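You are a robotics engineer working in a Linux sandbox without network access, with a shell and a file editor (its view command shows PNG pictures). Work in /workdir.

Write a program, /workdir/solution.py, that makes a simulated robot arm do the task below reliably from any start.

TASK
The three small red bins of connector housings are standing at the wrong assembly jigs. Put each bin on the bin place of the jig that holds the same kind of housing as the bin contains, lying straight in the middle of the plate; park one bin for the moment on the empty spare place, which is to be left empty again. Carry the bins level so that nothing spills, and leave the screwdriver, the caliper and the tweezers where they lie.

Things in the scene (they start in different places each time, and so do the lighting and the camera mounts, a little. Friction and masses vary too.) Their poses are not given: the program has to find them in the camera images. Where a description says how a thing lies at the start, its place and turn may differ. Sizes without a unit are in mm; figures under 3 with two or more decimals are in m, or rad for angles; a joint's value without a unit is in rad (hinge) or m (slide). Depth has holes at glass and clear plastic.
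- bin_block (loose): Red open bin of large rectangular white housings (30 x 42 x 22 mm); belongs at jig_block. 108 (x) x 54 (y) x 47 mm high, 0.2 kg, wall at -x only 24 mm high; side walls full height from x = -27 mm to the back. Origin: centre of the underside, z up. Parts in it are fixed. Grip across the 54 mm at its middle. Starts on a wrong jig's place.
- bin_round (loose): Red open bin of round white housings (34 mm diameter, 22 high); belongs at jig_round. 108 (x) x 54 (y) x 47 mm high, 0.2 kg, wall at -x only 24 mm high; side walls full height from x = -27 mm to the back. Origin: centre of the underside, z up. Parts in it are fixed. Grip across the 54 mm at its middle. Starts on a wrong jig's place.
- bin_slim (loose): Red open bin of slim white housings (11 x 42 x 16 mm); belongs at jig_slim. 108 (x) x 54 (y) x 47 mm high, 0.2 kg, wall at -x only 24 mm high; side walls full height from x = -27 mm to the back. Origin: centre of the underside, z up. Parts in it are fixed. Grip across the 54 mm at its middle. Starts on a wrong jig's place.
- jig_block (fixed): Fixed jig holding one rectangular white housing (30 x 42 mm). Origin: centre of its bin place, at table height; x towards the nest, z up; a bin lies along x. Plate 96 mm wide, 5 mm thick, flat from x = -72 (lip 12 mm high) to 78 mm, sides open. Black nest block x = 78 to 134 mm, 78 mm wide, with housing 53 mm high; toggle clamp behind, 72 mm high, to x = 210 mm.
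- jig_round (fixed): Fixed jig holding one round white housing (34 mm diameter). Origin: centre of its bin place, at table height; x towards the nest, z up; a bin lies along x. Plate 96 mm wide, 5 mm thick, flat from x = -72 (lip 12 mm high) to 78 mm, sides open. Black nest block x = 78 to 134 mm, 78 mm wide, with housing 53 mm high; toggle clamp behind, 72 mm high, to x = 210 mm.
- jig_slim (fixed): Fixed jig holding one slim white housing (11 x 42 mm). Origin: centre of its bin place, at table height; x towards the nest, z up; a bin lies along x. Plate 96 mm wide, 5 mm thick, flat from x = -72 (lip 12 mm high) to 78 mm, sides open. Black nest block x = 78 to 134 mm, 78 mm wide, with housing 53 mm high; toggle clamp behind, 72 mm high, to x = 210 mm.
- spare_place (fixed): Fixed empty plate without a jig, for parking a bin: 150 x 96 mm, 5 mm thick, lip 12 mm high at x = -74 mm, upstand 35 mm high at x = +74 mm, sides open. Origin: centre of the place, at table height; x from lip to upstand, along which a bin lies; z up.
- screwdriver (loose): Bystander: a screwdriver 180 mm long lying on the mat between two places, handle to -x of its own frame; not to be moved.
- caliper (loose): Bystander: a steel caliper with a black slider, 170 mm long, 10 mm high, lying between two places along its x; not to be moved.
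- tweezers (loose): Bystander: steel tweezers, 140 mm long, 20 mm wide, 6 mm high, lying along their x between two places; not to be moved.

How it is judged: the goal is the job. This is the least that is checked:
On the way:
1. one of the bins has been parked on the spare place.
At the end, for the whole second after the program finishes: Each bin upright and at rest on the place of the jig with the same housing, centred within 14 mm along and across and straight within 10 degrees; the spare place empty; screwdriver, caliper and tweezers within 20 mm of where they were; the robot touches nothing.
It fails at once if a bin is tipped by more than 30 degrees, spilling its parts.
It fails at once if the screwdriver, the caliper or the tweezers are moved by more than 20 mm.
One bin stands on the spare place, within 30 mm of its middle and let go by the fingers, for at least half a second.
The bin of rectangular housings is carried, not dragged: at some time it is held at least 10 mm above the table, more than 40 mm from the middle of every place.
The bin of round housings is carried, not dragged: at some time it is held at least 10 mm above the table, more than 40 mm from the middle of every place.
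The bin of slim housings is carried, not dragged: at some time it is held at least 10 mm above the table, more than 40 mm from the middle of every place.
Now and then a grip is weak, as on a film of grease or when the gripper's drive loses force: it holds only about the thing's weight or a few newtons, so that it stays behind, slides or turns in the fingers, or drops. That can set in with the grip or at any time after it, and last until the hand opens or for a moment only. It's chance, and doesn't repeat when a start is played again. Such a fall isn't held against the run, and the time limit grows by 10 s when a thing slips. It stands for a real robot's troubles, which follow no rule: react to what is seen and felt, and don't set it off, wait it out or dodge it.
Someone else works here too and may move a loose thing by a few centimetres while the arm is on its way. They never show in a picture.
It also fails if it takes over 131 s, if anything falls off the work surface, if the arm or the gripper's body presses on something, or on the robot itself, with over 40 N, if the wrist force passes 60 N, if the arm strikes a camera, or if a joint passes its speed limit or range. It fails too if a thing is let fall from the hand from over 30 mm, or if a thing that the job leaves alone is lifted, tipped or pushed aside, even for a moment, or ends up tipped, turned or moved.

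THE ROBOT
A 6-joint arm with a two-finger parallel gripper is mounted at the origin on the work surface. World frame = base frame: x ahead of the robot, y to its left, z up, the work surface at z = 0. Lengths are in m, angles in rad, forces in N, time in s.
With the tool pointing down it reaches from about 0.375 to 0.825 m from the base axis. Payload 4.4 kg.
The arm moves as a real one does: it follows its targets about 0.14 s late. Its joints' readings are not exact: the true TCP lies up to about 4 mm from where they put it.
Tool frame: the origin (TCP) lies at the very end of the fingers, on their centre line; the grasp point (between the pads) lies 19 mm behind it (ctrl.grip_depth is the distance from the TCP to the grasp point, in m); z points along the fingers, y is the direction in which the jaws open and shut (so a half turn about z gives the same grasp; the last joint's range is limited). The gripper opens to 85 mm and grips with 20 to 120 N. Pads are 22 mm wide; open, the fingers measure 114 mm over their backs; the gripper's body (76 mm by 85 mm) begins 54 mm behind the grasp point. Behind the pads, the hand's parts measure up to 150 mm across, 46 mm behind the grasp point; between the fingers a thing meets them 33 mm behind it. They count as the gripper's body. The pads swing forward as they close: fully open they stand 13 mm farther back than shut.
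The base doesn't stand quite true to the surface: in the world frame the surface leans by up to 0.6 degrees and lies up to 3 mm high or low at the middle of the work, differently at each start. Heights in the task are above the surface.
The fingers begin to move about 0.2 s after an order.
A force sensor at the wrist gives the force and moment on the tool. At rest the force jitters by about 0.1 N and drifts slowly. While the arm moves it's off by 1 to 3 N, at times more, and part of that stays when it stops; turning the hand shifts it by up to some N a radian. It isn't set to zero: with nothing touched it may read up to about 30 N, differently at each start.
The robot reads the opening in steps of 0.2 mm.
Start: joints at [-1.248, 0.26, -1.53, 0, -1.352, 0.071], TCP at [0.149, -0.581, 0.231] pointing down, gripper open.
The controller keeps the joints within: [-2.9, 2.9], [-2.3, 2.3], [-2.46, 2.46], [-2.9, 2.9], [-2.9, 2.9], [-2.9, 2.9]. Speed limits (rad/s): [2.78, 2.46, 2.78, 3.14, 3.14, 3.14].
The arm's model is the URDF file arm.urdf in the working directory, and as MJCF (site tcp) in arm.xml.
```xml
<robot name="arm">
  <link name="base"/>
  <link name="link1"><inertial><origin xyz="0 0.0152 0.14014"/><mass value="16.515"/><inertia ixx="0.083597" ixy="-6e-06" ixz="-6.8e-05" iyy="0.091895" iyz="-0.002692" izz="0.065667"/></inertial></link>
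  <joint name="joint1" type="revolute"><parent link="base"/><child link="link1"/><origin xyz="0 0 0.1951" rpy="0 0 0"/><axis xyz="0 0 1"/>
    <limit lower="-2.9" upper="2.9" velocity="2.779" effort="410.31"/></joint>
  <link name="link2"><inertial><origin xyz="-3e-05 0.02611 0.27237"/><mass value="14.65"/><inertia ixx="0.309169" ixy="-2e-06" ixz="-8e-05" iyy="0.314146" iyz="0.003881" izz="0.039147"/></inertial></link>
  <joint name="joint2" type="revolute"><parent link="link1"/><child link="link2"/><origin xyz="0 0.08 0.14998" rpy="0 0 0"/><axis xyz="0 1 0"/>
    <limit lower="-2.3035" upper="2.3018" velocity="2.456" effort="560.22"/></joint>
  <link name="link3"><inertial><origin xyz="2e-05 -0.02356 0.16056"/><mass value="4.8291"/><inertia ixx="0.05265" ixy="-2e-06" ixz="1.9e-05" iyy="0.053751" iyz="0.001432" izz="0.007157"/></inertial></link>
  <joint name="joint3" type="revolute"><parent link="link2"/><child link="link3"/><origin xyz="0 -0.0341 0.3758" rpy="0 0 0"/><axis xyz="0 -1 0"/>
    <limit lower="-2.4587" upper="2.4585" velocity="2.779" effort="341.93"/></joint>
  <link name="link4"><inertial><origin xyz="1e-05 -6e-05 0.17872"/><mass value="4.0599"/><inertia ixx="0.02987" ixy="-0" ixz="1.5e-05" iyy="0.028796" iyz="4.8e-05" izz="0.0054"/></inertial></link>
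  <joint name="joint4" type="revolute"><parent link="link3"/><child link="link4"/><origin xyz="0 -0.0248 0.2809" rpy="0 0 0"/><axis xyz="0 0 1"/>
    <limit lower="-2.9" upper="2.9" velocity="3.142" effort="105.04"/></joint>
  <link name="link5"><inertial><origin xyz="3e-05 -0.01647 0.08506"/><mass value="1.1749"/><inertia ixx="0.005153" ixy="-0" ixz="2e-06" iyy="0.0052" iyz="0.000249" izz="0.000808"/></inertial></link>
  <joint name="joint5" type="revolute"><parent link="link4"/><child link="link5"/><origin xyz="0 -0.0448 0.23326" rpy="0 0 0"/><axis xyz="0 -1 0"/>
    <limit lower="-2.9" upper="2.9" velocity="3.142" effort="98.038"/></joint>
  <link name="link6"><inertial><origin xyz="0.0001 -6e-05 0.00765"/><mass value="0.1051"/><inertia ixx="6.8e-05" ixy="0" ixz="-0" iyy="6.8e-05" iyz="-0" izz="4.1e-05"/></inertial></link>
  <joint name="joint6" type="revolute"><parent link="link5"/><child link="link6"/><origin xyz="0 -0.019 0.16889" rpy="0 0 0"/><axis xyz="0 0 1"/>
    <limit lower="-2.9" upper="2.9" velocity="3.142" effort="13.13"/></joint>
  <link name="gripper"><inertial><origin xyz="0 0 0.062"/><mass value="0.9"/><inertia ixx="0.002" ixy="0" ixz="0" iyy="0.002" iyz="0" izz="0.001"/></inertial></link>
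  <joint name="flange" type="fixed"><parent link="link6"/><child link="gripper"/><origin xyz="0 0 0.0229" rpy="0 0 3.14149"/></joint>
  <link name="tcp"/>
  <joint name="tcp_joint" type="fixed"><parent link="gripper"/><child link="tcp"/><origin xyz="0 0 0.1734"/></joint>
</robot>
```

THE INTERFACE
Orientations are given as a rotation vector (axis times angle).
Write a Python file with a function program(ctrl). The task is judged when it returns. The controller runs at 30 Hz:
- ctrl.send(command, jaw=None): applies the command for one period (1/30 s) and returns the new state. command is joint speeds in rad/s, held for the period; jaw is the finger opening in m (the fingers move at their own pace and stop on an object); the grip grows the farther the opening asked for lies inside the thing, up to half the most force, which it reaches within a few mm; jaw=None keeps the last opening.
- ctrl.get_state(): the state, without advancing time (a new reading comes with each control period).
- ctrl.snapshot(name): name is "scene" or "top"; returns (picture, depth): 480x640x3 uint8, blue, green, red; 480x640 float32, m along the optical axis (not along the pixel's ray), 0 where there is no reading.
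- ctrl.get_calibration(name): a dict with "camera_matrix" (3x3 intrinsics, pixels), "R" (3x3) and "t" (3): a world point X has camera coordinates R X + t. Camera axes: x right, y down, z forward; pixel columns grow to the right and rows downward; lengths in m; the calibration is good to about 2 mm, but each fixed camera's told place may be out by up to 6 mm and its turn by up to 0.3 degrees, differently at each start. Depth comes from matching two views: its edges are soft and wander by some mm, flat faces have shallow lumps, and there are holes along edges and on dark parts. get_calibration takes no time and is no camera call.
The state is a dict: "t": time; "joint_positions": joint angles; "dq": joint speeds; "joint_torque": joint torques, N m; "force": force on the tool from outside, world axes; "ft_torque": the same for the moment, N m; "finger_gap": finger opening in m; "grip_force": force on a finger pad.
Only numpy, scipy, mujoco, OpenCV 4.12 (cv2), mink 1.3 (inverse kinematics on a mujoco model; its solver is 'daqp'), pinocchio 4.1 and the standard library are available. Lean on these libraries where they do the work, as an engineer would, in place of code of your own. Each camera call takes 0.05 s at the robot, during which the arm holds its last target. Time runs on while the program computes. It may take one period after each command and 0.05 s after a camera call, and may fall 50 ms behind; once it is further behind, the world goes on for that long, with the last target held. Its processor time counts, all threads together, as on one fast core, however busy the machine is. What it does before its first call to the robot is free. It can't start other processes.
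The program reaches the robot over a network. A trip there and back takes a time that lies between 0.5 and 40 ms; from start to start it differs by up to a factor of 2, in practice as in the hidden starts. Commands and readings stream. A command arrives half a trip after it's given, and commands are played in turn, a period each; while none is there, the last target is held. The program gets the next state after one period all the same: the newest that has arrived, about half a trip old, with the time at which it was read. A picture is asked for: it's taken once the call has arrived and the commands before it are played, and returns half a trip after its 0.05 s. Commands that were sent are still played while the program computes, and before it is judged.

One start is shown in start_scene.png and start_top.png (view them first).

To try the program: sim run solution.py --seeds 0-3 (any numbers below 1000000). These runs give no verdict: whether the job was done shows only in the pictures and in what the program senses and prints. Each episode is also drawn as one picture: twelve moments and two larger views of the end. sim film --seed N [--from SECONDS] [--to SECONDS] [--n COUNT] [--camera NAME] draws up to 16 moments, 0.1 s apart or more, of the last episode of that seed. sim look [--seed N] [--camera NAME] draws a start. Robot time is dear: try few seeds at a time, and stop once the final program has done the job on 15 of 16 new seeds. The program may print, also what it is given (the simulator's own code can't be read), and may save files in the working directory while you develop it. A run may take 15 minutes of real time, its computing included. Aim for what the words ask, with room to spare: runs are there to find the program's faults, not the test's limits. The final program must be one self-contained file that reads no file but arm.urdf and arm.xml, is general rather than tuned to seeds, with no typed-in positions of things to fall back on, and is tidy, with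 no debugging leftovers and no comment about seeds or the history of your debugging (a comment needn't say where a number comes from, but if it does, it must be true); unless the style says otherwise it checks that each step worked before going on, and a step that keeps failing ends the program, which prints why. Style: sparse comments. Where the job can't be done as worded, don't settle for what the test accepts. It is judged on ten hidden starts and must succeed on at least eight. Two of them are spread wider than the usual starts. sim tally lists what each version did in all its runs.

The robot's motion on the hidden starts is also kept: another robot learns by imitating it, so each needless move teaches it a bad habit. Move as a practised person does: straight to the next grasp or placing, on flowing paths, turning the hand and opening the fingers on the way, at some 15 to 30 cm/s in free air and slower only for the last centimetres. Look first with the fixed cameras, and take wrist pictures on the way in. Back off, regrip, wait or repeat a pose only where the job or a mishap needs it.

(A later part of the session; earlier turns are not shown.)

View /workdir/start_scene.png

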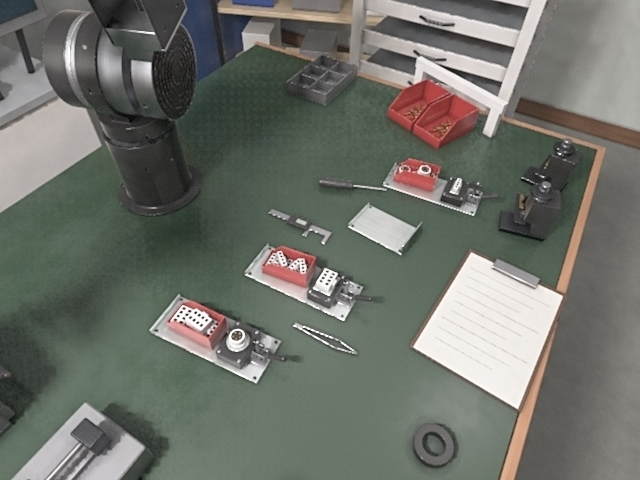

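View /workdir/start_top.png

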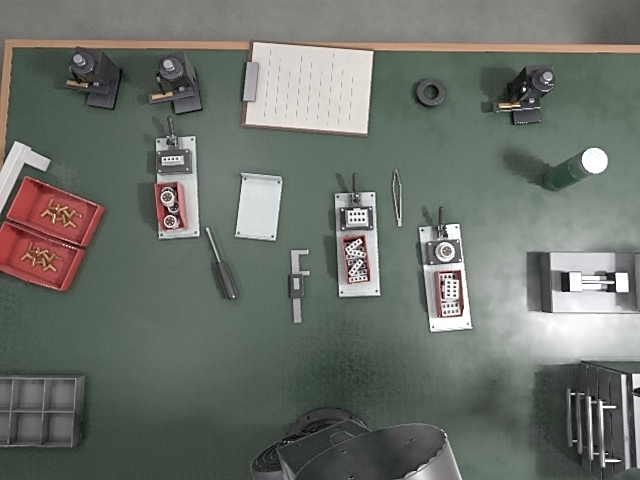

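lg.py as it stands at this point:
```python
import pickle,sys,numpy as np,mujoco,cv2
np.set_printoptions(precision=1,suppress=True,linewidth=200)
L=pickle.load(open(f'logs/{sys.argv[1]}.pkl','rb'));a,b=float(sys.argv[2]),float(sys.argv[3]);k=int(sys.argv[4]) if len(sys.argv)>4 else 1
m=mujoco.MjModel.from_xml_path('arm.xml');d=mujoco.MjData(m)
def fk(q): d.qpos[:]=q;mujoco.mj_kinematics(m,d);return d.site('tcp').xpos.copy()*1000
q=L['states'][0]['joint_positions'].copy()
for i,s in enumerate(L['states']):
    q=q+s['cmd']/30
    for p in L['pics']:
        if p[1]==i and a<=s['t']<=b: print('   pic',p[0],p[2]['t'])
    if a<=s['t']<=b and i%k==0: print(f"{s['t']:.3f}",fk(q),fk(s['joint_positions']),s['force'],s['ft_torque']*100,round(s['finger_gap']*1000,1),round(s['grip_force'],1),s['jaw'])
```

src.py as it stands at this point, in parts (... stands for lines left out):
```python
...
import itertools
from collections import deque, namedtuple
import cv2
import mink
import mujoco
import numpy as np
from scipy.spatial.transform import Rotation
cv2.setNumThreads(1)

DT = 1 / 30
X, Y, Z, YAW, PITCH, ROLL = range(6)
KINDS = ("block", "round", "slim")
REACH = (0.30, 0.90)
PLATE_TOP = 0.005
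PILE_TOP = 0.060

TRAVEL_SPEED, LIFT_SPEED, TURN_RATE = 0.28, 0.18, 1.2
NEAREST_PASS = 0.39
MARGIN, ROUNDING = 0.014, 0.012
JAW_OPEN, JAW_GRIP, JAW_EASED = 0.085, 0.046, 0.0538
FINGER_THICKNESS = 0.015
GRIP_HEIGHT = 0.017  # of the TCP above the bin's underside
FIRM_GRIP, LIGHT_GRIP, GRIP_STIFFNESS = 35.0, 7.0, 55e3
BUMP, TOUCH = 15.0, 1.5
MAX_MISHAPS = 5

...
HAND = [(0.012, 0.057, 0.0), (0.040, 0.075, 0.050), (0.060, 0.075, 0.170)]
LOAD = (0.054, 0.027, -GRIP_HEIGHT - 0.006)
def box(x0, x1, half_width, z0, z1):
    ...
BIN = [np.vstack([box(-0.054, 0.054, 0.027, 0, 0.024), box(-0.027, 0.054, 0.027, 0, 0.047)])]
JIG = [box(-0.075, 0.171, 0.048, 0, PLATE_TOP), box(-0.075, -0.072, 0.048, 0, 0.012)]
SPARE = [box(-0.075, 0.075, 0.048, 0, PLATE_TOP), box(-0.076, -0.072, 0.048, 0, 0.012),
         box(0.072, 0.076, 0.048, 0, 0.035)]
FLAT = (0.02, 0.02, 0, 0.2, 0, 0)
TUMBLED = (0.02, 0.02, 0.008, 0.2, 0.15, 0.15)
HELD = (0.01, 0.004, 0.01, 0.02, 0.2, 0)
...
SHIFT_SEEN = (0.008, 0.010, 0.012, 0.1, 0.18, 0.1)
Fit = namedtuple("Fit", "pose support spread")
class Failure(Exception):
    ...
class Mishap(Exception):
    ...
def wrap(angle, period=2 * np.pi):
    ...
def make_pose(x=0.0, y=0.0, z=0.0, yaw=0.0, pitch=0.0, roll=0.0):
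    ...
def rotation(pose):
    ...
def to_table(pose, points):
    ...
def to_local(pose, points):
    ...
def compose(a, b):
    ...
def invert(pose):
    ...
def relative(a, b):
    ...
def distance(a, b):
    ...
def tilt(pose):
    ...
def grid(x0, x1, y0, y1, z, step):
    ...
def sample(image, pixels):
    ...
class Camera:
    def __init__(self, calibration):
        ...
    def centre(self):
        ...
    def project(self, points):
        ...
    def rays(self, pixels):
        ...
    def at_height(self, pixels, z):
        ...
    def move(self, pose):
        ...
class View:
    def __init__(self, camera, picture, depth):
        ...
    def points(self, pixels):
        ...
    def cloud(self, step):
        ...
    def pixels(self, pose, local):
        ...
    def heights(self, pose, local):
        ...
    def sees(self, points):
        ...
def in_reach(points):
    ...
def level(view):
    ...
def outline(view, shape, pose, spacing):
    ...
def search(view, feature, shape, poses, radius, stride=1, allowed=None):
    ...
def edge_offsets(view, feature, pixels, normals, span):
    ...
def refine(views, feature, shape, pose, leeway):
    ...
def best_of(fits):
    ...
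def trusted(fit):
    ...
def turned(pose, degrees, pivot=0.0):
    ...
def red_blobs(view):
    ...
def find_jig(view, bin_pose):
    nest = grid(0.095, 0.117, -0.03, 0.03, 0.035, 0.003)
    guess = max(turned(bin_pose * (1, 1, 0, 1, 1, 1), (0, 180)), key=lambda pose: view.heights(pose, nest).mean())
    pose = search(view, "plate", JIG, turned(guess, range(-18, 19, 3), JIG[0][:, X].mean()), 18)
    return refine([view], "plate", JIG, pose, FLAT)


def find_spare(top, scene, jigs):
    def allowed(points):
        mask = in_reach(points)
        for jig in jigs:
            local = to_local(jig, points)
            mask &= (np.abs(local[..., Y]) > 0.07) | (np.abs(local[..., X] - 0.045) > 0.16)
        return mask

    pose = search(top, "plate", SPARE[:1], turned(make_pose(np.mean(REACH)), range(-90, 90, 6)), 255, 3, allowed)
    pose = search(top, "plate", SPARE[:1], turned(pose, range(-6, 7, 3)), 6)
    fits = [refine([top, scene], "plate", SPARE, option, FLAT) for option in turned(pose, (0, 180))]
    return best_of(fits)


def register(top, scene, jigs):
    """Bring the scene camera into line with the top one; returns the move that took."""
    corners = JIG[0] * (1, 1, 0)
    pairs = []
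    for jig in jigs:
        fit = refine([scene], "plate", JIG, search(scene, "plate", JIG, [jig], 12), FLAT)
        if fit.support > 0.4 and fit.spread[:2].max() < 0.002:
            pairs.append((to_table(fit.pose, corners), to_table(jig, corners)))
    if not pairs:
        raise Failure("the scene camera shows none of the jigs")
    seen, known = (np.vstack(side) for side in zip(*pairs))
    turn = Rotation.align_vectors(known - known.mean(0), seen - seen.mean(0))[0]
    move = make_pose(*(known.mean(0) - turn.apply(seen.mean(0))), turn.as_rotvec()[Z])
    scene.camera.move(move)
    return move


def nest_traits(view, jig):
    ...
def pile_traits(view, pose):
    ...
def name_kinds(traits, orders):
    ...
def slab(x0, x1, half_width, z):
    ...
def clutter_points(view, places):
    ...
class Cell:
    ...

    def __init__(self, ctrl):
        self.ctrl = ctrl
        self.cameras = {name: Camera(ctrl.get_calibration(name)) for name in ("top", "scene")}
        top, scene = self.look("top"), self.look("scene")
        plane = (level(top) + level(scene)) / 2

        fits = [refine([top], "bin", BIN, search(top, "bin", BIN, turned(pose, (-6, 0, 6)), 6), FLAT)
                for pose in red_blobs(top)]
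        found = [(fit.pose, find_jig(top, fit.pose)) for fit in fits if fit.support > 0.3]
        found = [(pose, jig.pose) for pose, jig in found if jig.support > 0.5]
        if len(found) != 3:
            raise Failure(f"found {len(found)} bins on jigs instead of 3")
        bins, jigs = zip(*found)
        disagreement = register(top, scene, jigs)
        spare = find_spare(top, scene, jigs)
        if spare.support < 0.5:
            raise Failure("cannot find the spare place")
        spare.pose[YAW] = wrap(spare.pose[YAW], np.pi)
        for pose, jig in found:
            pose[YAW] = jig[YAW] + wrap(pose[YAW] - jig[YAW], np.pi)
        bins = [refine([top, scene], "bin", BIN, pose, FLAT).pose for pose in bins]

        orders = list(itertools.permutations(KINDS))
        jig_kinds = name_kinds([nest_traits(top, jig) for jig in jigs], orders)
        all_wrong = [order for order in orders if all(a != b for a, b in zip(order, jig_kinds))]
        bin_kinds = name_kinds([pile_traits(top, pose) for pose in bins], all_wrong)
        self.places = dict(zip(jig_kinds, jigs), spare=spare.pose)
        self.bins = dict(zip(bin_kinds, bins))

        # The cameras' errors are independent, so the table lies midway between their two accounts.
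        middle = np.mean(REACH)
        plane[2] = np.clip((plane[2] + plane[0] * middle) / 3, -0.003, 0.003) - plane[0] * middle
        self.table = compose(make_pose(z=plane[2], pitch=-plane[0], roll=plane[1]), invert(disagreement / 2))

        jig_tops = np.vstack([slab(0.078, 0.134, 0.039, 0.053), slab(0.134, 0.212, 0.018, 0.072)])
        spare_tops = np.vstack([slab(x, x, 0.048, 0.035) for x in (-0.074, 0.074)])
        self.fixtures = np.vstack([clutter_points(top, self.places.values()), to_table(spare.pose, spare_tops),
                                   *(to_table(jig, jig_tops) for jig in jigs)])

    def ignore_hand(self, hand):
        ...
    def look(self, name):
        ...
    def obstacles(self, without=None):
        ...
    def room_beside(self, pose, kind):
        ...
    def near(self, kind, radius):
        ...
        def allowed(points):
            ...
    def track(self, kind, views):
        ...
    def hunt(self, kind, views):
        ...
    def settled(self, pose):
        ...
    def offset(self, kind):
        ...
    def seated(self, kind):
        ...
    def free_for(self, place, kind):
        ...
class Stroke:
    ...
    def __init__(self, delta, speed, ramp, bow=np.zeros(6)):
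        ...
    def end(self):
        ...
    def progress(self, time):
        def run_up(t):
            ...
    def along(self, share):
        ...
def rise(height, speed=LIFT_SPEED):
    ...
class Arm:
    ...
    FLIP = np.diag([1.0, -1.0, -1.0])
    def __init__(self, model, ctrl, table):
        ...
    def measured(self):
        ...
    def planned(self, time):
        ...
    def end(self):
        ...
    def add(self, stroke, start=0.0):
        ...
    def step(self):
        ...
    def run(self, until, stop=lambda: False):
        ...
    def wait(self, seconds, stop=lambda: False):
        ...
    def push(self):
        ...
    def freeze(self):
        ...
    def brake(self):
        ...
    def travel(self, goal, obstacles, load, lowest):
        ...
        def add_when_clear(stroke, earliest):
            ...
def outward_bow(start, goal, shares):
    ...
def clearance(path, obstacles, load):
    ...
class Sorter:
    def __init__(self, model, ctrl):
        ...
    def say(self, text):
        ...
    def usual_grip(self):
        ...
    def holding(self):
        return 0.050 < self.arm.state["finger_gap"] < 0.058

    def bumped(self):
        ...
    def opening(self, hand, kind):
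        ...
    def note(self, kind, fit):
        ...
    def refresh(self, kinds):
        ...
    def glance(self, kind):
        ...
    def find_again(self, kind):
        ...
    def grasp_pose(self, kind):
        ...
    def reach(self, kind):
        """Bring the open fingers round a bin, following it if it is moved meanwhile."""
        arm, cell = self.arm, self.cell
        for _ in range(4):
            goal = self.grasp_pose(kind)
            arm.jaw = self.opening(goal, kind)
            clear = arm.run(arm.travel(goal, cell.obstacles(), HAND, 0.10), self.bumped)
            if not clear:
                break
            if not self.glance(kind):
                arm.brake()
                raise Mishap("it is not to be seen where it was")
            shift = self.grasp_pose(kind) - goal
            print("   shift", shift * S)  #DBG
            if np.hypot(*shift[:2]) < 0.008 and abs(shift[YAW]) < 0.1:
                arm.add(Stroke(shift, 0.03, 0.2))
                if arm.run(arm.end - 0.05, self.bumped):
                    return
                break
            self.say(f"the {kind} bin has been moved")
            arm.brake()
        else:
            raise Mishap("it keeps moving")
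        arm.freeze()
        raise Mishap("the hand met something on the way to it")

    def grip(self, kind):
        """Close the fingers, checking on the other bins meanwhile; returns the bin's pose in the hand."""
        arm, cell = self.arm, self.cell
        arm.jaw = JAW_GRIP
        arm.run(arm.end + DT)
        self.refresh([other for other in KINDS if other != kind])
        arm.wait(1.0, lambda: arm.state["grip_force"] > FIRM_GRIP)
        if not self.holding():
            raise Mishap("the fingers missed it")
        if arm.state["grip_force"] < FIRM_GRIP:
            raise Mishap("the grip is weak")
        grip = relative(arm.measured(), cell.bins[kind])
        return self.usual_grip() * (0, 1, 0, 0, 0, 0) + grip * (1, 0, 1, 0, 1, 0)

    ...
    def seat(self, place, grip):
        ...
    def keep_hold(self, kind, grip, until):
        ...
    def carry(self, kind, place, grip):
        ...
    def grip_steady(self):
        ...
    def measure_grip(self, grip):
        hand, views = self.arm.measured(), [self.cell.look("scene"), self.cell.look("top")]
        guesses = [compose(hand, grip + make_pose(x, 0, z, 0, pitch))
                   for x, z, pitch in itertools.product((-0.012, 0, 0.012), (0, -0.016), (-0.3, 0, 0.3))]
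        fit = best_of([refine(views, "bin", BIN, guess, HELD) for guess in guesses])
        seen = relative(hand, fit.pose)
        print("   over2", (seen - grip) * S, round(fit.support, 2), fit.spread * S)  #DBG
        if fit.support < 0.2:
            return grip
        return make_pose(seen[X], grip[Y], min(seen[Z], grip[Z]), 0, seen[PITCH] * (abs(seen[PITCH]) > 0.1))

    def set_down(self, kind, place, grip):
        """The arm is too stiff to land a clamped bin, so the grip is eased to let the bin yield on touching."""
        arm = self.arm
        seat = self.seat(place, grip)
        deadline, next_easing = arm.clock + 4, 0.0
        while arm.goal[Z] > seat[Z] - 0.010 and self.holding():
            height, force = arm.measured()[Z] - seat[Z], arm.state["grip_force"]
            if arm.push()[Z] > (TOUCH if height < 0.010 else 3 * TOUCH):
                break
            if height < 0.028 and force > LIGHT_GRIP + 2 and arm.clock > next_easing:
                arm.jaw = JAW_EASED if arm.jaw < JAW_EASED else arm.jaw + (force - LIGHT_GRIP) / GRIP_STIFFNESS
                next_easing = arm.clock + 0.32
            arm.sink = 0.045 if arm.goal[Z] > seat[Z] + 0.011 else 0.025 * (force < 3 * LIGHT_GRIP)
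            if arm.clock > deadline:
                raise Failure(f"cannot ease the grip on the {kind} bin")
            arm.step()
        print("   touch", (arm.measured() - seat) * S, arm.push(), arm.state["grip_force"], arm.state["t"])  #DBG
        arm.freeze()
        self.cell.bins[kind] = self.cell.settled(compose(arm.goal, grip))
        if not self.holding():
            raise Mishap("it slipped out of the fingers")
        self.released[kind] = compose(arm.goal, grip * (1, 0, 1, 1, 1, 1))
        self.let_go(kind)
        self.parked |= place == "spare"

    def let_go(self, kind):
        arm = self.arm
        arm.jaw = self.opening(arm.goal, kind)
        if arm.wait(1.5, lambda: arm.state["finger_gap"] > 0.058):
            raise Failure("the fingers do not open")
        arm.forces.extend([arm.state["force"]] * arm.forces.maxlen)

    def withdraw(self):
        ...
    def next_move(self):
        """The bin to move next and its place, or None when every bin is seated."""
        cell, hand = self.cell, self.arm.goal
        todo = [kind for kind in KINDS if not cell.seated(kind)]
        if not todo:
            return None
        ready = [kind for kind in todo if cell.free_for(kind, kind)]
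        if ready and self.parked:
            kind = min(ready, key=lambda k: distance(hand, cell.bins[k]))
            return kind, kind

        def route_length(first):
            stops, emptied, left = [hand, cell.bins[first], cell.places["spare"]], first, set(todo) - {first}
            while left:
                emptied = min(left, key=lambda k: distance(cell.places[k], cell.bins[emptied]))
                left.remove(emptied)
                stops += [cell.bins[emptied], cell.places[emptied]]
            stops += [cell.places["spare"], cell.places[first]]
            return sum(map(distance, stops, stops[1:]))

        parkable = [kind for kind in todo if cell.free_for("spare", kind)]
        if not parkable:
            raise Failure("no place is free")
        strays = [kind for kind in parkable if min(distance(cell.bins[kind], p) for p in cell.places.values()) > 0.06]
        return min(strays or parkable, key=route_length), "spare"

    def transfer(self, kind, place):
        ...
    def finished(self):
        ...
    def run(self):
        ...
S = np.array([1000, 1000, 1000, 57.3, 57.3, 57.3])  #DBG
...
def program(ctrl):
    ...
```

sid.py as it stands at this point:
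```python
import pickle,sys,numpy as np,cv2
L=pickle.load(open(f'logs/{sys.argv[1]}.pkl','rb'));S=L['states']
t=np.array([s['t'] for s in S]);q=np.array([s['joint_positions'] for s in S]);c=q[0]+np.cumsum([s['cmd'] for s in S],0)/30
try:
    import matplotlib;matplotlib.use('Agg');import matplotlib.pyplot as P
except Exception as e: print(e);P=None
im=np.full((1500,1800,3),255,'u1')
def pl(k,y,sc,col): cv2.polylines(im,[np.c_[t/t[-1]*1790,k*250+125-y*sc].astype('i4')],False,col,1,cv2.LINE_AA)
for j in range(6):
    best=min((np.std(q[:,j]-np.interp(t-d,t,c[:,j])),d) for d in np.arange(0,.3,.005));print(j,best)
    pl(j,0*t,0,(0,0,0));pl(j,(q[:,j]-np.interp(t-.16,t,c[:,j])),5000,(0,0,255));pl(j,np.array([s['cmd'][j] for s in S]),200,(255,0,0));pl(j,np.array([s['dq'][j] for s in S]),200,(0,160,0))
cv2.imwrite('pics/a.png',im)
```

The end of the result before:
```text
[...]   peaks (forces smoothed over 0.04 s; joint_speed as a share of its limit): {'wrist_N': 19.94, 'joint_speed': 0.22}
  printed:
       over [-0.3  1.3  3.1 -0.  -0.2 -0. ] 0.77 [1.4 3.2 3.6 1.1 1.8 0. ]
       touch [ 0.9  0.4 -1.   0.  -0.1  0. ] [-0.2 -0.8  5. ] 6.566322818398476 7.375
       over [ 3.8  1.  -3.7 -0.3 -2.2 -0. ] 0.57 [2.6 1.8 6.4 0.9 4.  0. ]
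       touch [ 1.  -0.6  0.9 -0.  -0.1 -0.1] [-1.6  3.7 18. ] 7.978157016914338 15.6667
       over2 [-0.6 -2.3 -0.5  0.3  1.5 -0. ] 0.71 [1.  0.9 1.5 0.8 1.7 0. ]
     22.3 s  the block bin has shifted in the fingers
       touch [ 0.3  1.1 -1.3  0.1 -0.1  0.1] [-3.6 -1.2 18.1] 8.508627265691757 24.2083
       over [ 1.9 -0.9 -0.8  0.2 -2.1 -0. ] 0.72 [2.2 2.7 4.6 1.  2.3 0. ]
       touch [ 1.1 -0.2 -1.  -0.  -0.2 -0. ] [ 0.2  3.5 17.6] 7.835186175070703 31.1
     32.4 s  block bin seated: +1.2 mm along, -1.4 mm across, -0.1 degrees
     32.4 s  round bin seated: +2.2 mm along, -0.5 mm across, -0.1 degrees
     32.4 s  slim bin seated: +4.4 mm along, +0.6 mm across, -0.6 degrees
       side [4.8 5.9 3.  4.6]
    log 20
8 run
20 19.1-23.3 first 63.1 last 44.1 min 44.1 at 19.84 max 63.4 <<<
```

```bash
cd /workdir; python3 lg.py 20 19.3 20.1; python3 lg.py 20 21.6 24.5 3
cat > inj.py <<'E'


# development only: fault injection
_reach, _carry, _step = Sorter.reach, Sorter.carry, Arm.step
N = dict(reach=0, carry=0, fault=None)
def reach(self, kind):
    N["reach"] += 1
    d = {1: (0.02, 0.03, 0.15), 3: (-0.015, -0.035, -0.1), 5: (0.035, 0, 0)}.get(N["reach"])
    if d: self.cell.bins[kind] = self.cell.bins[kind] + make_pose(d[0], d[1], 0, d[2]); print("   INJ belief shifted", d)
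    return _reach(self, kind)
def carry(self, kind, place, grip):
    N["carry"] += 1
    if N["carry"] == 1: N["fault"] = ("stay", self.arm.goal.copy())
    if N["carry"] == 3: N["fault"] = ("slide", self.arm.clock)
    try: return _carry(self, kind, place, grip)
    finally: N["fault"] = None
def step(self):
    f = N["fault"]
    if f and f[0] == "stay": self.jaw = 0.0545 if self.measured()[Z] < f[1][Z] + 0.015 else JAW_GRIP
    if f and f[0] == "slide": self.jaw = 0.0545 if self.clock < f[1] + 0.17 else JAW_GRIP
    _step(self)
Sorter.reach, Sorter.carry, Arm.step = reach, carry, step
E
cat src.py inj.py rec.py > dev.py; sim run dev.py --seeds 7-7
```

```text
19.308 [489.  -84.2  30.9] [490.1 -84.   21.8] [-3.9 -6.7  4.4] [ 8.6 12.6 11.7] 53.1 63.4 0.046
19.342 [489.  -84.2  35. ] [490.6 -84.1  22.6] [-3.1 -6.7  3.9] [ 8.   2.3 11.2] 53.1 63.4 0.046
19.375 [489.  -84.2  39.8] [490.3 -84.1  23.8] [-2.9 -6.9  4.1] [ 7.3 -0.1 11.2] 53.1 63.4 0.046
19.408 [488.9 -84.   45.2] [489.1 -83.9  25.6] [-3.3 -7.   4.5] [ 9.   8.1 12. ] 53.3 51.3 0.046
19.442 [488.7 -83.5  51. ] [487.6 -83.8  28.1] [-4.  -7.   4.1] [ 8.9 10.2 12.7] 53.5 46.7 0.046
19.475 [488.5 -82.3  56.9] [486.2 -83.6  31.4] [-3.2 -6.7  4.2] [ 8.1  9.9 13.1] 53.5 44.7 0.046
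19.508 [488.1 -80.5  62.9] [485.1 -83.5  35.5] [-3.6 -7.3  3.5] [ 6.5  9.  12.6] 53.5 44.3 0.046
19.542 [487.6 -77.8  68.9] [484.1 -83.1  40.2] [-3.3 -7.   3.6] [ 3.7 11.4 12.7] 53.5 44.2 0.046
19.575 [487.  -74.2  74.8] [483.5 -82.5  45.6] [-3.4 -7.   4. ] [ 5.9 10.1 12.9] 53.5 44.1 0.046
19.608 [486.1 -69.6  80.4] [483.  -81.6  51.4] [-3.7 -7.3  5.1] [ 1.2 10.5 12.6] 53.5 44.1 0.046
19.642 [485.1 -64.1  85.4] [482.7 -80.   57.6] [-3.5 -7.9  4.3] [-0.1  9.4 10.8] 53.5 44.1 0.046
19.675 [484.  -57.7  89.8] [482.5 -77.5  63.9] [-3.7 -7.7  4.1] [-0.4 10.3 12.6] 53.5 44.1 0.046
19.708 [482.7 -50.4  93.5] [482.6 -74.2  70.3] [-2.8 -8.4  4.4] [-1.1 11.5 12. ] 53.5 44.1 0.046
19.742 [481.3 -42.4  96.4] [483.  -70.1  76.8] [-3.5 -9.   5. ] [-0.6 12.1 12. ] 53.5 44.1 0.046
19.775 [479.8 -33.9  98.6] [483.7 -65.   83.1] [-4.2 -8.8  5. ] [-1.2 12.8 13.3] 53.5 44.1 0.046
19.808 [478.2 -24.9 100. ] [484.7 -59.   89.2] [-4.4 -8.9  5. ] [-0.3 13.2 12.4] 53.5 44.1 0.046
19.842 [476.6 -15.7 100.9] [485.8 -52.1  94.8] [-2.5 -8.8  5.7] [ 0.3  6.2 11.8] 53.5 44.1 0.046
19.875 [475.   -6.6 101.3] [486.6 -44.4  99.7] [-2.6 -8.6  6.6] [ 2.1  4.9 11.6] 53.5 44.1 0.046
19.908 [473.4   2.6 101.4] [486.6 -36.  103.4] [-3.2 -8.   6.4] [ 2.9  3.5 12.3] 53.5 44.1 0.046
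19.942 [471.8  11.8 101.5] [486.  -27.1 106. ] [-2.7 -7.1  6.3] [ 5.3  5.2 12.7] 53.5 44.1 0.046
19.975 [470.2  21.  101.5] [484.6 -17.9 107.6] [-3.  -6.9  5.6] [ 6.4  6.3 12.6] 53.5 44.1 0.046
20.008 [468.6  30.2 101.6] [482.8  -8.5 108.3] [-3.1 -8.   6.1] [ 7.6  8.2 12.9] 53.5 44.1 0.046
20.042 [467.   39.4 101.6] [480.7   0.9 108.4] [-3.6 -7.6  5.2] [ 8.2  9.5 12.9] 53.5 44.1 0.046
20.075 [465.4  48.6 101.7] [478.4  10.3 108.2] [-3.7 -7.5  4.2] [ 7.9 11.2 12.1] 53.5 44.1 0.046
21.608 [407.  386.8  85.1] [405.9 384.4  99. ] [-4.2 -7.3  5.3] [ 8.  15.5 12.6] 53.5 44.1 0.046
21.708 [407.1 386.9  75. ] [407.8 386.7  91.7] [-3.2 -6.9  4.6] [10.4  8.2 12.8] 53.5 44.1 0.046
21.808 [407.1 386.9  67. ] [410.1 389.3  84. ] [-3.5 -6.8  5.1] [11.9  8.1 11.9] 53.5 44.1 0.046
21.908 [407.1 387.   62.6] [410.  389.1  74.1] [-3.2 -7.2  4.9] [10.5  7.3 12.5] 53.5 44.1 0.046
22.008 [407.2 387.   61.4] [407.9 386.9  64.9] [-3.2 -7.4  4.5] [ 8.4 11.  12.4] 53.5 44.1 0.046
22.108 [407.2 387.   61.3] [406.9 385.7  60.6] [-3.7 -7.1  3.9] [ 7.6 11.  12.7] 53.5 44.1 0.046
22.208 [407.2 387.   61.3] [407.2 386.   60.4] [-3.2 -7.   4.6] [10.1  7.6 11.8] 53.5 44.1 0.046
   pic scene 22.3333
   pic top 22.3917
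22.608 [407.2 387.   61.3] [406.8 386.8  60.4] [-3.6 -7.1  4.6] [ 9.1  9.2 12.3] 53.5 44.1 0.046
22.708 [407.2 387.   60.7] [406.8 386.8  60.4] [-3.5 -7.2  4.6] [ 8.5  8.5 13.1] 53.5 44.1 0.046
22.808 [407.3 387.   58.7] [407.2 387.2  60.8] [-3.5 -6.7  4.8] [ 8.2  8.7 11.7] 53.5 44.1 0.046
22.908 [407.5 387.   55.6] [408.  388.1  60.9] [-3.7 -7.1  4.6] [ 6.7  8.7 12.3] 53.5 44.1 0.046
23.008 [407.7 387.   53. ] [409.2 389.4  60.9] [-3.5 -6.8  5. ] [ 8.6  9.6 12.3] 53.5 44.1 0.046
23.108 [407.8 387.   51.9] [409.9 390.2  59.7] [-3.3 -6.9  5.4] [11.3  7.3 12.3] 53.5 44.1 0.046
23.208 [407.8 387.   50.5] [408.9 389.2  56.1] [-3.2 -6.9  4.9] [ 7.9 10.7 12.3] 53.5 44.1 0.046
23.308 [407.8 387.   47.2] [407.9 388.   52.3] [-3.7 -7.   4.9] [ 7.2 10.9 13. ] 53.5 44.1 0.046
23.408 [407.8 387.   42.7] [407.8 387.9  49. ] [-3.7 -6.8  5. ] [ 9.4  9.7 13. ] 53.5 44.1 0.0538
23.508 [407.8 387.   38.2] [408.  388.1  45.2] [-3.6 -7.1  4.7] [ 9.8  9.4 12.5] 53.5 44.1 0.0538
23.608 [407.9 387.1  33.7] [407.9 388.   40.5] [-3.8 -7.1  4.3] [ 9.3  9.2 11.8] 53.8 14.4 0.0538
23.708 [407.9 387.1  30.5] [407.7 387.8  35.6] [-3.4 -7.   4.6] [ 8.9  9.1 12.4] 53.8 12.1 0.053892376102854245
23.808 [407.9 387.1  28. ] [407.4 387.5  31.4] [-3.7 -7.5  4.8] [ 8.8  9.2 13.3] 53.8 12.1 0.053892376102854245
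23.908 [407.9 387.1  25.5] [407.4 387.5  28.5] [-3.4 -7.2  4.6] [ 8.6  9.4 13.1] 53.9 7.3 0.053892376102854245
24.008 [407.9 387.2  23. ] [407.8 387.9  26.7] [-3.7 -6.9  4.8] [ 9.2  8.5 12.7] 53.9 6.5 0.053892376102854245
24.108 [407.9 387.2  20.5] [408.1 388.2  24.9] [-3.5 -7.2  4.6] [ 8.6  9.9 12.3] 53.9 6.5 0.053892376102854245
24.208 [408.  387.2  18. ] [408.2 388.3  22.6] [-7.3 -8.4 22.7] [ 3.9 61.  13.9] 53.9 8.5 0.053892376102854245
24.308 [408.2 388.3  22.6] [408.6 388.2  20.8] [-3.  -2.1 24.2] [118.5  -4.6  12.6] 53.9 8.3 0.085
24.408 [408.2 388.3  22.6] [408.6 388.2  20.7] [-2.7 -3.  22.9] [103.7 -10.1  12.7] 53.9 8.1 0.085
seed 7: stopped at 41.74 s: the program stopped with an error, or used up its computing time (41.74 s, 0.41 s of it while the program computed)
  peaks (forces smoothed over 0.04 s; joint_speed as a share of its limit): {'wrist_N': 27.36, 'joint_speed': 0.24}
  printed:
    Traceback (most recent call last):
      File "/workdir/dev.py", line 994, in program
        pickle.dump(log, open(f"logs/{k}.pkl", "wb"))
        ~~~~~~~~~~~^^^^^^^^^^^^^^^^^^^^^^^^^^^^^^^^^^
    OSError: [Errno 27] File too large
      0.2 s  slim bin to the spare place
       INJ belief shifted (0.02, 0.03, 0.15)
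       MOVED slim 2.6667 [-20.2 -29.9  -0.   -8.2   0.    0. ] 0.9230769230769231
       shift [-20.2 -29.9   0.   -8.2   0.    0. ]
      2.7 s  the slim bin has been moved
       shift [ 0.2  0.   0.  -0.7  0.   0. ]
      5.7 s  slim bin: it slipped out of the fingers
       hunt [ 433.6 -115.4    5.    -5.4    0.     0. ] 0.66 [0.6 0.5 0.  0.9 0.  0. ]
      6.9 s  slim bin to the spare place
       shift [ 0.  -0.3  0.  -0.   0.   0. ]
       over [-0.4  2.6 -5.3 -0.1  0.7 -0. ] 0.41 [3.7 1.6 7.2 0.9 5.9 0. ]
       touch [ 0.6 -0.8  0.6 -0.  -0.1 -0.1] [0.6 0.5 2.8] 6.751783741638064 12.5083
     12.8 s  block bin to the block place
       INJ belief shifted (-0.015, -0.035, -0.1)
       MOVED block 15.675 [14.6 34.5  0.   6.1  0.   0. ] 0.8823529411764706
       shift [14.6 34.5  0.   6.1  0.   0. ]
     15.7 s  the block bin has been moved
       shift [-0.  -0.1  0.  -1.1  0.   0. ]
       over2 [  4.4  -1.9 -10.4   0.1  -5.   -0. ] 0.44 [1.7 1.2 2.3 0.9 2.5 0. ]
     20.1 s  the block bin has shifted in the fingers
       touch [ 1.3 -0.3 -1.  -0.  -0.2  0. ] [ 0.3  2.3 15.7] 8.10932345688343 21.8333
     22.1 s  round bin to the round place
       shift [-1.4  0.7  0.  -1.   0.   0. ]
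       over [ 0.7 -1.1  0.5  0.   0.1 -0. ] 0.81 [1.6 3.3 3.5 1.1 1.8 0. ]
       touch [ 1.1  0.4 -1.  -0.  -0.1  0. ] [-1.6 -0.5 18.7] 7.447535129031166 29.0083
     29.3 s  slim bin to the slim place
       INJ belief shifted (0.035, 0, 0)
       MOVED slim 32.2417 [-36.3  -0.8   0.    1.    0.    0. ] 0.5212765957446809
       shift [-36.3  -0.8  -0.    1.    0.    0. ]
     32.2 s  the slim bin has been moved
       shift [ 0.9  1.   0.  -1.4  0.   0. ]
       over2 [ 3.  -0.3 -0.   0.5  0.9  0. ] 0.67 [0.7 1.  1.2 0.9 1.4 0. ]
     38.3 s  the slim bin has shifted in the fingers
       touch [ 1.1  0.5 -0.8  0.  -0.1  0.1] [-1.1 -0.9 20.1] 9.407691322267056 40.35
     41.6 s  block bin seated: -1.8 mm along, -1.5 mm across, +0.0 degrees
     41.6 s  round bin seated: +1.6 mm along, +1.1 mm across, +1.0 degrees
     41.6 s  slim bin seated: +0.3 mm along, +0.1 mm across, +0.3 degrees
       side [2.5 1.2 2.6 2. ]
    log 21
seed 7 drawn, picture: /workdir/pics/film_34_7.png
1 run
```

```bash
cd /workdir; rm logs/21.pkl; python3 - <<'E'
s=open('src.py').read()
def rep(a,b):
    global s
    assert s.count(a)==1,a
    s=s.replace(a,b)
a=s.index('def find_spare(');b=s.index('def register(')
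s=s[:a]+'''def find_stations(top, scene):
    """The three (bin, jig) pairs. The scene camera helps out where glare hides a bin's colour from above."""
    found = []
    for view in (top, scene):
        for rough in red_blobs(view):
            if len(found) == 3 or any(distance(rough, pose) < 0.05 for pose, _ in found):
                continue
            fit = refine([view], "bin", BIN, search(view, "bin", BIN, turned(rough, range(-18, 19, 6)), 8), FLAT)
            if fit.support > 0.3 and (jig := find_jig(top, fit.pose)).support > 0.5:
                fit.pose[YAW] = jig.pose[YAW] + wrap(fit.pose[YAW] - jig.pose[YAW], np.pi)
                found.append((fit.pose, jig.pose))
        if len(found) == 3:
            return found
    raise Failure(f"found {len(found)} bins on jigs instead of 3")


def find_spare(top, scene, jigs):
    fits = []

    def allowed(points):
        mask = in_reach(points)
        for jig in jigs:
            local = to_local(jig, points)
            mask &= (np.abs(local[..., Y]) > 0.07) | (np.abs(local[..., X] - 0.045) > 0.16)
        for fit in fits:
            mask &= np.linalg.norm(points - fit.pose[:3], axis=-1) > 0.04
        return mask

    while len(fits) < 10 and not any(fit.support > 0.7 for fit in fits):
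        pose = search(top, "plate", SPARE[:1], turned(make_pose(np.mean(REACH)), range(-90, 90, 6)), 255, 3, allowed)
        pose = search(top, "plate", SPARE[:1], turned(pose, range(-6, 7, 3)), 6)
        fits.append(best_of([refine([top, scene], "plate", SPARE, option, FLAT) for option in turned(pose, (0, 180))]))
    spare, support, _ = best_of(fits)
    if support < 0.55:
        raise Failure("cannot find the spare place")
    return make_pose(spare[X], spare[Y], yaw=wrap(spare[YAW], np.pi))


'''+s[b:]
a=s.index('        fits = [refine([top], "bin"');b=s.index('        orders = list')
s=s[:a]+'''        bins, jigs = zip(*find_stations(top, scene))
        disagreement = register(top, scene, jigs)
        spare = find_spare(top, scene, jigs)
        bins = [refine([top, scene], "bin", BIN, pose, FLAT).pose for pose in bins]

'''+s[b:]
s=s.replace('spare=spare.pose','spare=spare').replace('to_table(spare.pose,','to_table(spare,')
rep('''        return 0.050 < self.arm.state["finger_gap"] < 0.058''','''        return self.arm.state["finger_gap"] > BIN_WIDTH - 0.004''')
rep('PILE_TOP = 0.060\n','PILE_TOP = 0.060\nBIN_WIDTH = 0.054\n')
rep('0.085, 0.046, 0.0538','0.085, BIN_WIDTH - 0.008, BIN_WIDTH - 0.0002')
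rep('''        arm.wait(1.0, lambda: arm.state["grip_force"] > FIRM_GRIP)
        if not self.holding():
''','''        blocked = arm.wait(1.0, lambda: arm.state["finger_gap"] < BIN_WIDTH + 0.003)
        arm.wait(0.2, lambda: arm.state["grip_force"] > FIRM_GRIP)
        if blocked or not self.holding():
''')
rep('''        arm.brake()
        grip = self.measure_grip(grip)
        self.say(f"the {kind} bin has shifted in the fingers")
        arm.add(Stroke(self.seat(place, grip) + make_pose(z=0.028) - arm.goal, 0.06, 0.4))
        self.keep_hold(kind, grip, arm.end - 0.1)
        return grip
''','''            arm.brake()
        grip = self.measure_grip(grip)
        self.say(f"the {kind} bin's grip faltered; it now sits {-grip[Z] * 1e3:.0f} mm below the fingertips, "
                 f"pitched {np.degrees(grip[PITCH]):.0f} degrees")
        shift = self.seat(place, grip) + make_pose(z=0.022) - arm.goal
        shift[Z] = max(shift[Z], 0)
        arm.add(Stroke(shift, 0.06, 0.4))
        self.keep_hold(kind, grip, arm.end - (0.1 if grip[PITCH] or shift[Z] else 0.5))
        return grip
''')
rep('''        guesses = [compose(hand, grip + make_pose(x, 0, z, 0, pitch))
                   for x, z, pitch in itertools.product((-0.012, 0, 0.012), (0, -0.016), (-0.3, 0, 0.3))]''','''        guesses = [compose(hand, grip + make_pose(-0.02 * pitch, 0, z, 0, pitch))
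                   for z, pitch in itertools.product((0, -0.016), (0, -0.3, 0.3))]''')
rep('''            if arm.push()[Z] > (TOUCH if height < 0.010 else 3 * TOUCH):
''','''            if arm.push()[Z] > (TOUCH if height < 0.010 else 3 * TOUCH) or (force < 0.5 and height < 0.02):
''')
rep('''        self.parked |= place == "spare"
''','')
rep('''        todo = [kind for kind in KINDS if not cell.seated(kind)]
''','''        self.parked |= any(distance(pose, cell.places["spare"]) < 0.02 for pose in cell.bins.values())
        todo = [kind for kind in KINDS if not cell.seated(kind)]
''')
rep('arm.state["finger_gap"] > 0.058','arm.state["finger_gap"] > BIN_WIDTH + 0.004')
open('src.py','w').write(s)
E
cat > t5.py <<'E'
exec(open('src.py').read())
import pickle,glob,time
D=[]
for f in sorted(glob.glob('data/*.pkl')):
    d=pickle.load(open(f,'rb'));D.append(({n:d[n+'_cal'] for n in('top','scene')},{n:d[n][0] for n in('top','scene')},f))
ims=[]
for k in range(6,21):
    L=pickle.load(open(f'logs/{k}.pkl','rb'));tops=[p[3][0] for p in L['pics'] if p[0]=='top']
    if k>12: D.append((L['cal'],{p[0]:p[3] for p in L['pics'][:2]},k))
    a,b=[cv2.cvtColor(x,6) for x in(tops[0],tops[-1])];ims.append(np.dstack([a,a,b])[90:370,90:570])
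cv2.imwrite('pics/a.png',np.vstack([np.hstack(ims[i:i+3]) for i in range(0,15,3)]))
class C:
    def __init__(s,c,p): s.c,s.p=c,p
    def get_calibration(s,n): return s.c[n]
    def snapshot(s,n): return s.p[n]
v,u=np.mgrid[:480,:640];bad=0;n=0;T=[]
for c,p,name in D:
    t=time.process_time();ref=Cell(C(c,p));T.append(time.process_time()-t)
    for key,pl in ref.places.items():
        q=ref.cameras['top'].project(pl[:3]);g=np.exp(-((u-q[0])**2+(v-q[1])**2)/2/70**2)[...,None]
        im=p['top'][0].astype(float);mat=(cv2.blur(im[...,1]-im[...,2],(1,1))>5)[...,None]
        im=255-(255-im)*(1-g*np.where(mat,.78,.5));im=np.clip(im+np.random.randn(480,640,1)*1.5,0,255).astype('u1');n+=1
        try:
            e=Cell(C(c,dict(p,top=(im,p['top'][1]))));err=max([distance(e.places[k],ref.places[k]) for k in ref.places]+[distance(e.bins[k],ref.bins[k]) for k in KINDS])
            if err>.004: print(name,key,err);bad+=1
        except Failure as f: print(name,key,f);bad+=1
print(bad,n,max(T))
E
python3 t5.py
```

View /workdir/pics/a.png

```text
data/s0.pkl round found 2 bins on jigs instead of 3
data/s1.pkl block found 2 bins on jigs instead of 3
data/s1.pkl spare cannot find the spare place
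data/s10.pkl round found 2 bins on jigs instead of 3
data/s10.pkl block found 2 bins on jigs instead of 3
data/s10.pkl slim 0.7353823812046404
data/s10.pkl spare cannot find the spare place
data/s11.pkl slim found 2 bins on jigs instead of 3
data/s11.pkl round found 2 bins on jigs instead of 3
data/s11.pkl spare 0.419531162986735
data/s2.pkl block found 2 bins on jigs instead of 3
data/s2.pkl spare found 2 bins on jigs instead of 3
data/s3.pkl spare cannot find the spare place
data/s4.pkl block found 2 bins on jigs instead of 3
data/s4.pkl slim 0.00611202953158256
data/s4.pkl spare 0.010334945559256042
data/s5.pkl round found 2 bins on jigs instead of 3
data/s5.pkl slim found 2 bins on jigs instead of 3
data/s5.pkl spare cannot find the spare place
data/s6.pkl slim found 2 bins on jigs instead of 3
data/s6.pkl spare cannot find the spare place
data/s7.pkl spare 0.42317027771165233
data/s8.pkl round found 2 bins on jigs instead of 3
data/s8.pkl spare cannot find the spare place
data/s9.pkl slim found 2 bins on jigs instead of 3
data/s9.pkl spare cannot find the spare place
13 round found 2 bins on jigs instead of 3
13 slim found 2 bins on jigs instead of 3
13 block found 2 bins on jigs instead of 3
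13 spare 0.42481216754172313
14 round found 2 bins on jigs instead of 3
14 spare cannot find the spare place
15 round found 1 bins on jigs instead of 3
15 block found 1 bins on jigs instead of 3
15 spare 0.4022752620957238
16 round found 2 bins on jigs instead of 3
16 slim found 2 bins on jigs instead of 3
16 block found 2 bins on jigs instead of 3
17 slim found 2 bins on jigs instead of 3
17 spare 0.6273281235569874
18 slim found 2 bins on jigs instead of 3
18 spare cannot find the spare place
19 spare 0.010621272127398194
20 block found 2 bins on jigs instead of 3
20 slim 0.00591858820352338
20 spare cannot find the spare place
46 80 0.4661468929999999
```

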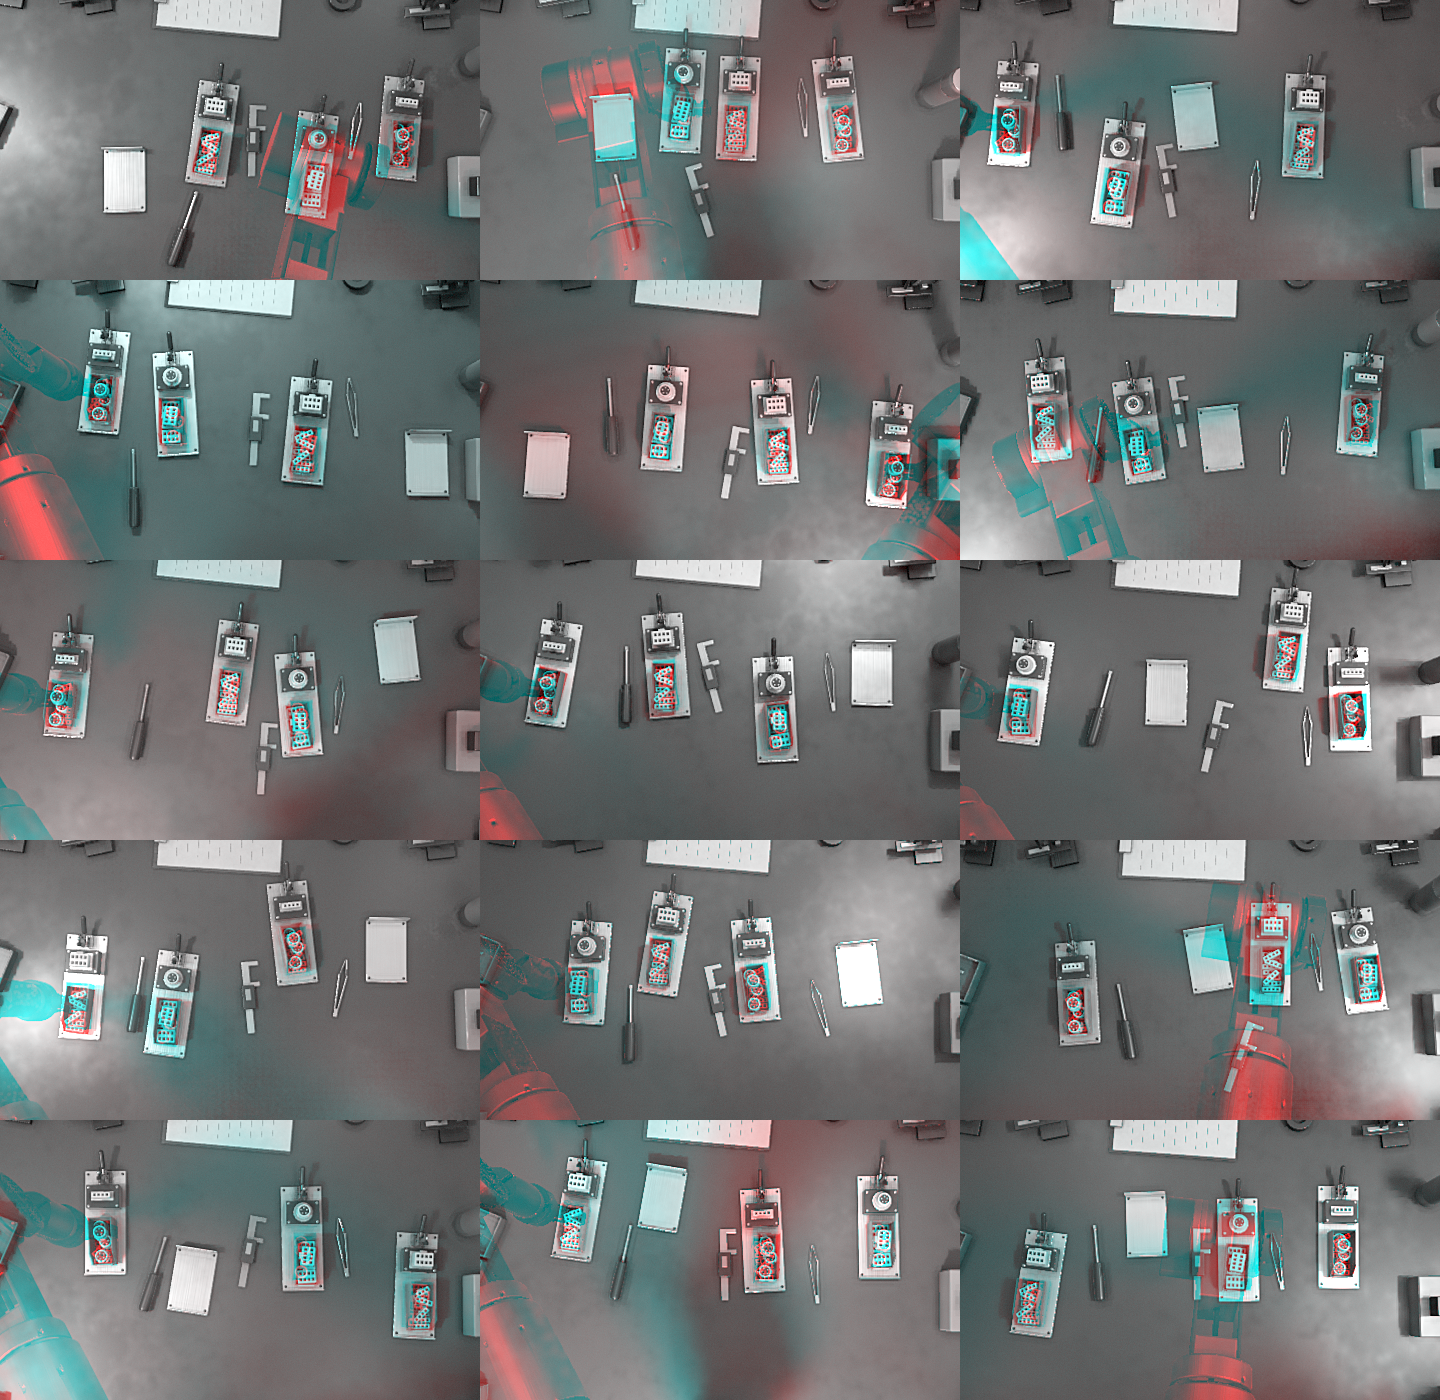

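```bash
cd /workdir; sed -i 's/if support < 0.55:/if support < 0.65:/; s/fit.support > 0.7 for fit in fits/fit.support > 0.72 for fit in fits/' src.py; sed -i 's/np.where(mat,.78,.5)/np.where(mat,.78,np.where(im[...,1:2]>135,.95,.4))/' t5.py; sed -i 's/^exec.*/exec(open("src.py").read().replace("    if support < 0.65","    SUP.append((len(fits),round(support,2)))\\n    if support < 0.65"));SUP=[]/' t5.py; echo 'print(sorted(SUP,key=lambda s:s[1])[:20], max(SUP))' >> t5.py; python3 t5.py
```

```text
data/s1.pkl block found 2 bins on jigs instead of 3
data/s1.pkl spare cannot find the spare place
data/s10.pkl round found 2 bins on jigs instead of 3
data/s11.pkl round found 2 bins on jigs instead of 3
data/s2.pkl block found 2 bins on jigs instead of 3
data/s2.pkl spare found 2 bins on jigs instead of 3
data/s4.pkl block found 2 bins on jigs instead of 3
data/s5.pkl slim found 2 bins on jigs instead of 3
data/s5.pkl spare cannot find the spare place
data/s8.pkl round found 2 bins on jigs instead of 3
data/s9.pkl slim found 2 bins on jigs instead of 3
13 round found 2 bins on jigs instead of 3
13 slim found 2 bins on jigs instead of 3
13 block found 2 bins on jigs instead of 3
14 round found 2 bins on jigs instead of 3
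15 round found 1 bins on jigs instead of 3
15 block found 2 bins on jigs instead of 3
16 round found 2 bins on jigs instead of 3
16 slim found 2 bins on jigs instead of 3
16 block found 2 bins on jigs instead of 3
16 spare cannot find the spare place
17 slim found 2 bins on jigs instead of 3
18 slim found 2 bins on jigs instead of 3
20 block found 2 bins on jigs instead of 3
20 slim 0.006126978447763022
25 80 0.44655324700000065
[(10, np.float64(0.54)), (10, np.float64(0.54)), (10, np.float64(0.55)), (10, np.float64(0.69)), (10, np.float64(0.7)), (1, np.float64(0.73)), (2, np.float64(0.73)), (8, np.float64(0.75)), (1, np.float64(0.76)), (1, np.float64(0.77)), (1, np.float64(0.77)), (1, np.float64(0.78)), (1, np.float64(0.78)), (1, np.float64(0.8)), (1, np.float64(0.81)), (1, np.float64(0.82)), (1, np.float64(0.82)), (6, np.float64(0.82)), (1, np.float64(0.83)), (1, np.float64(0.83))] (10, np.float64(0.7))
```

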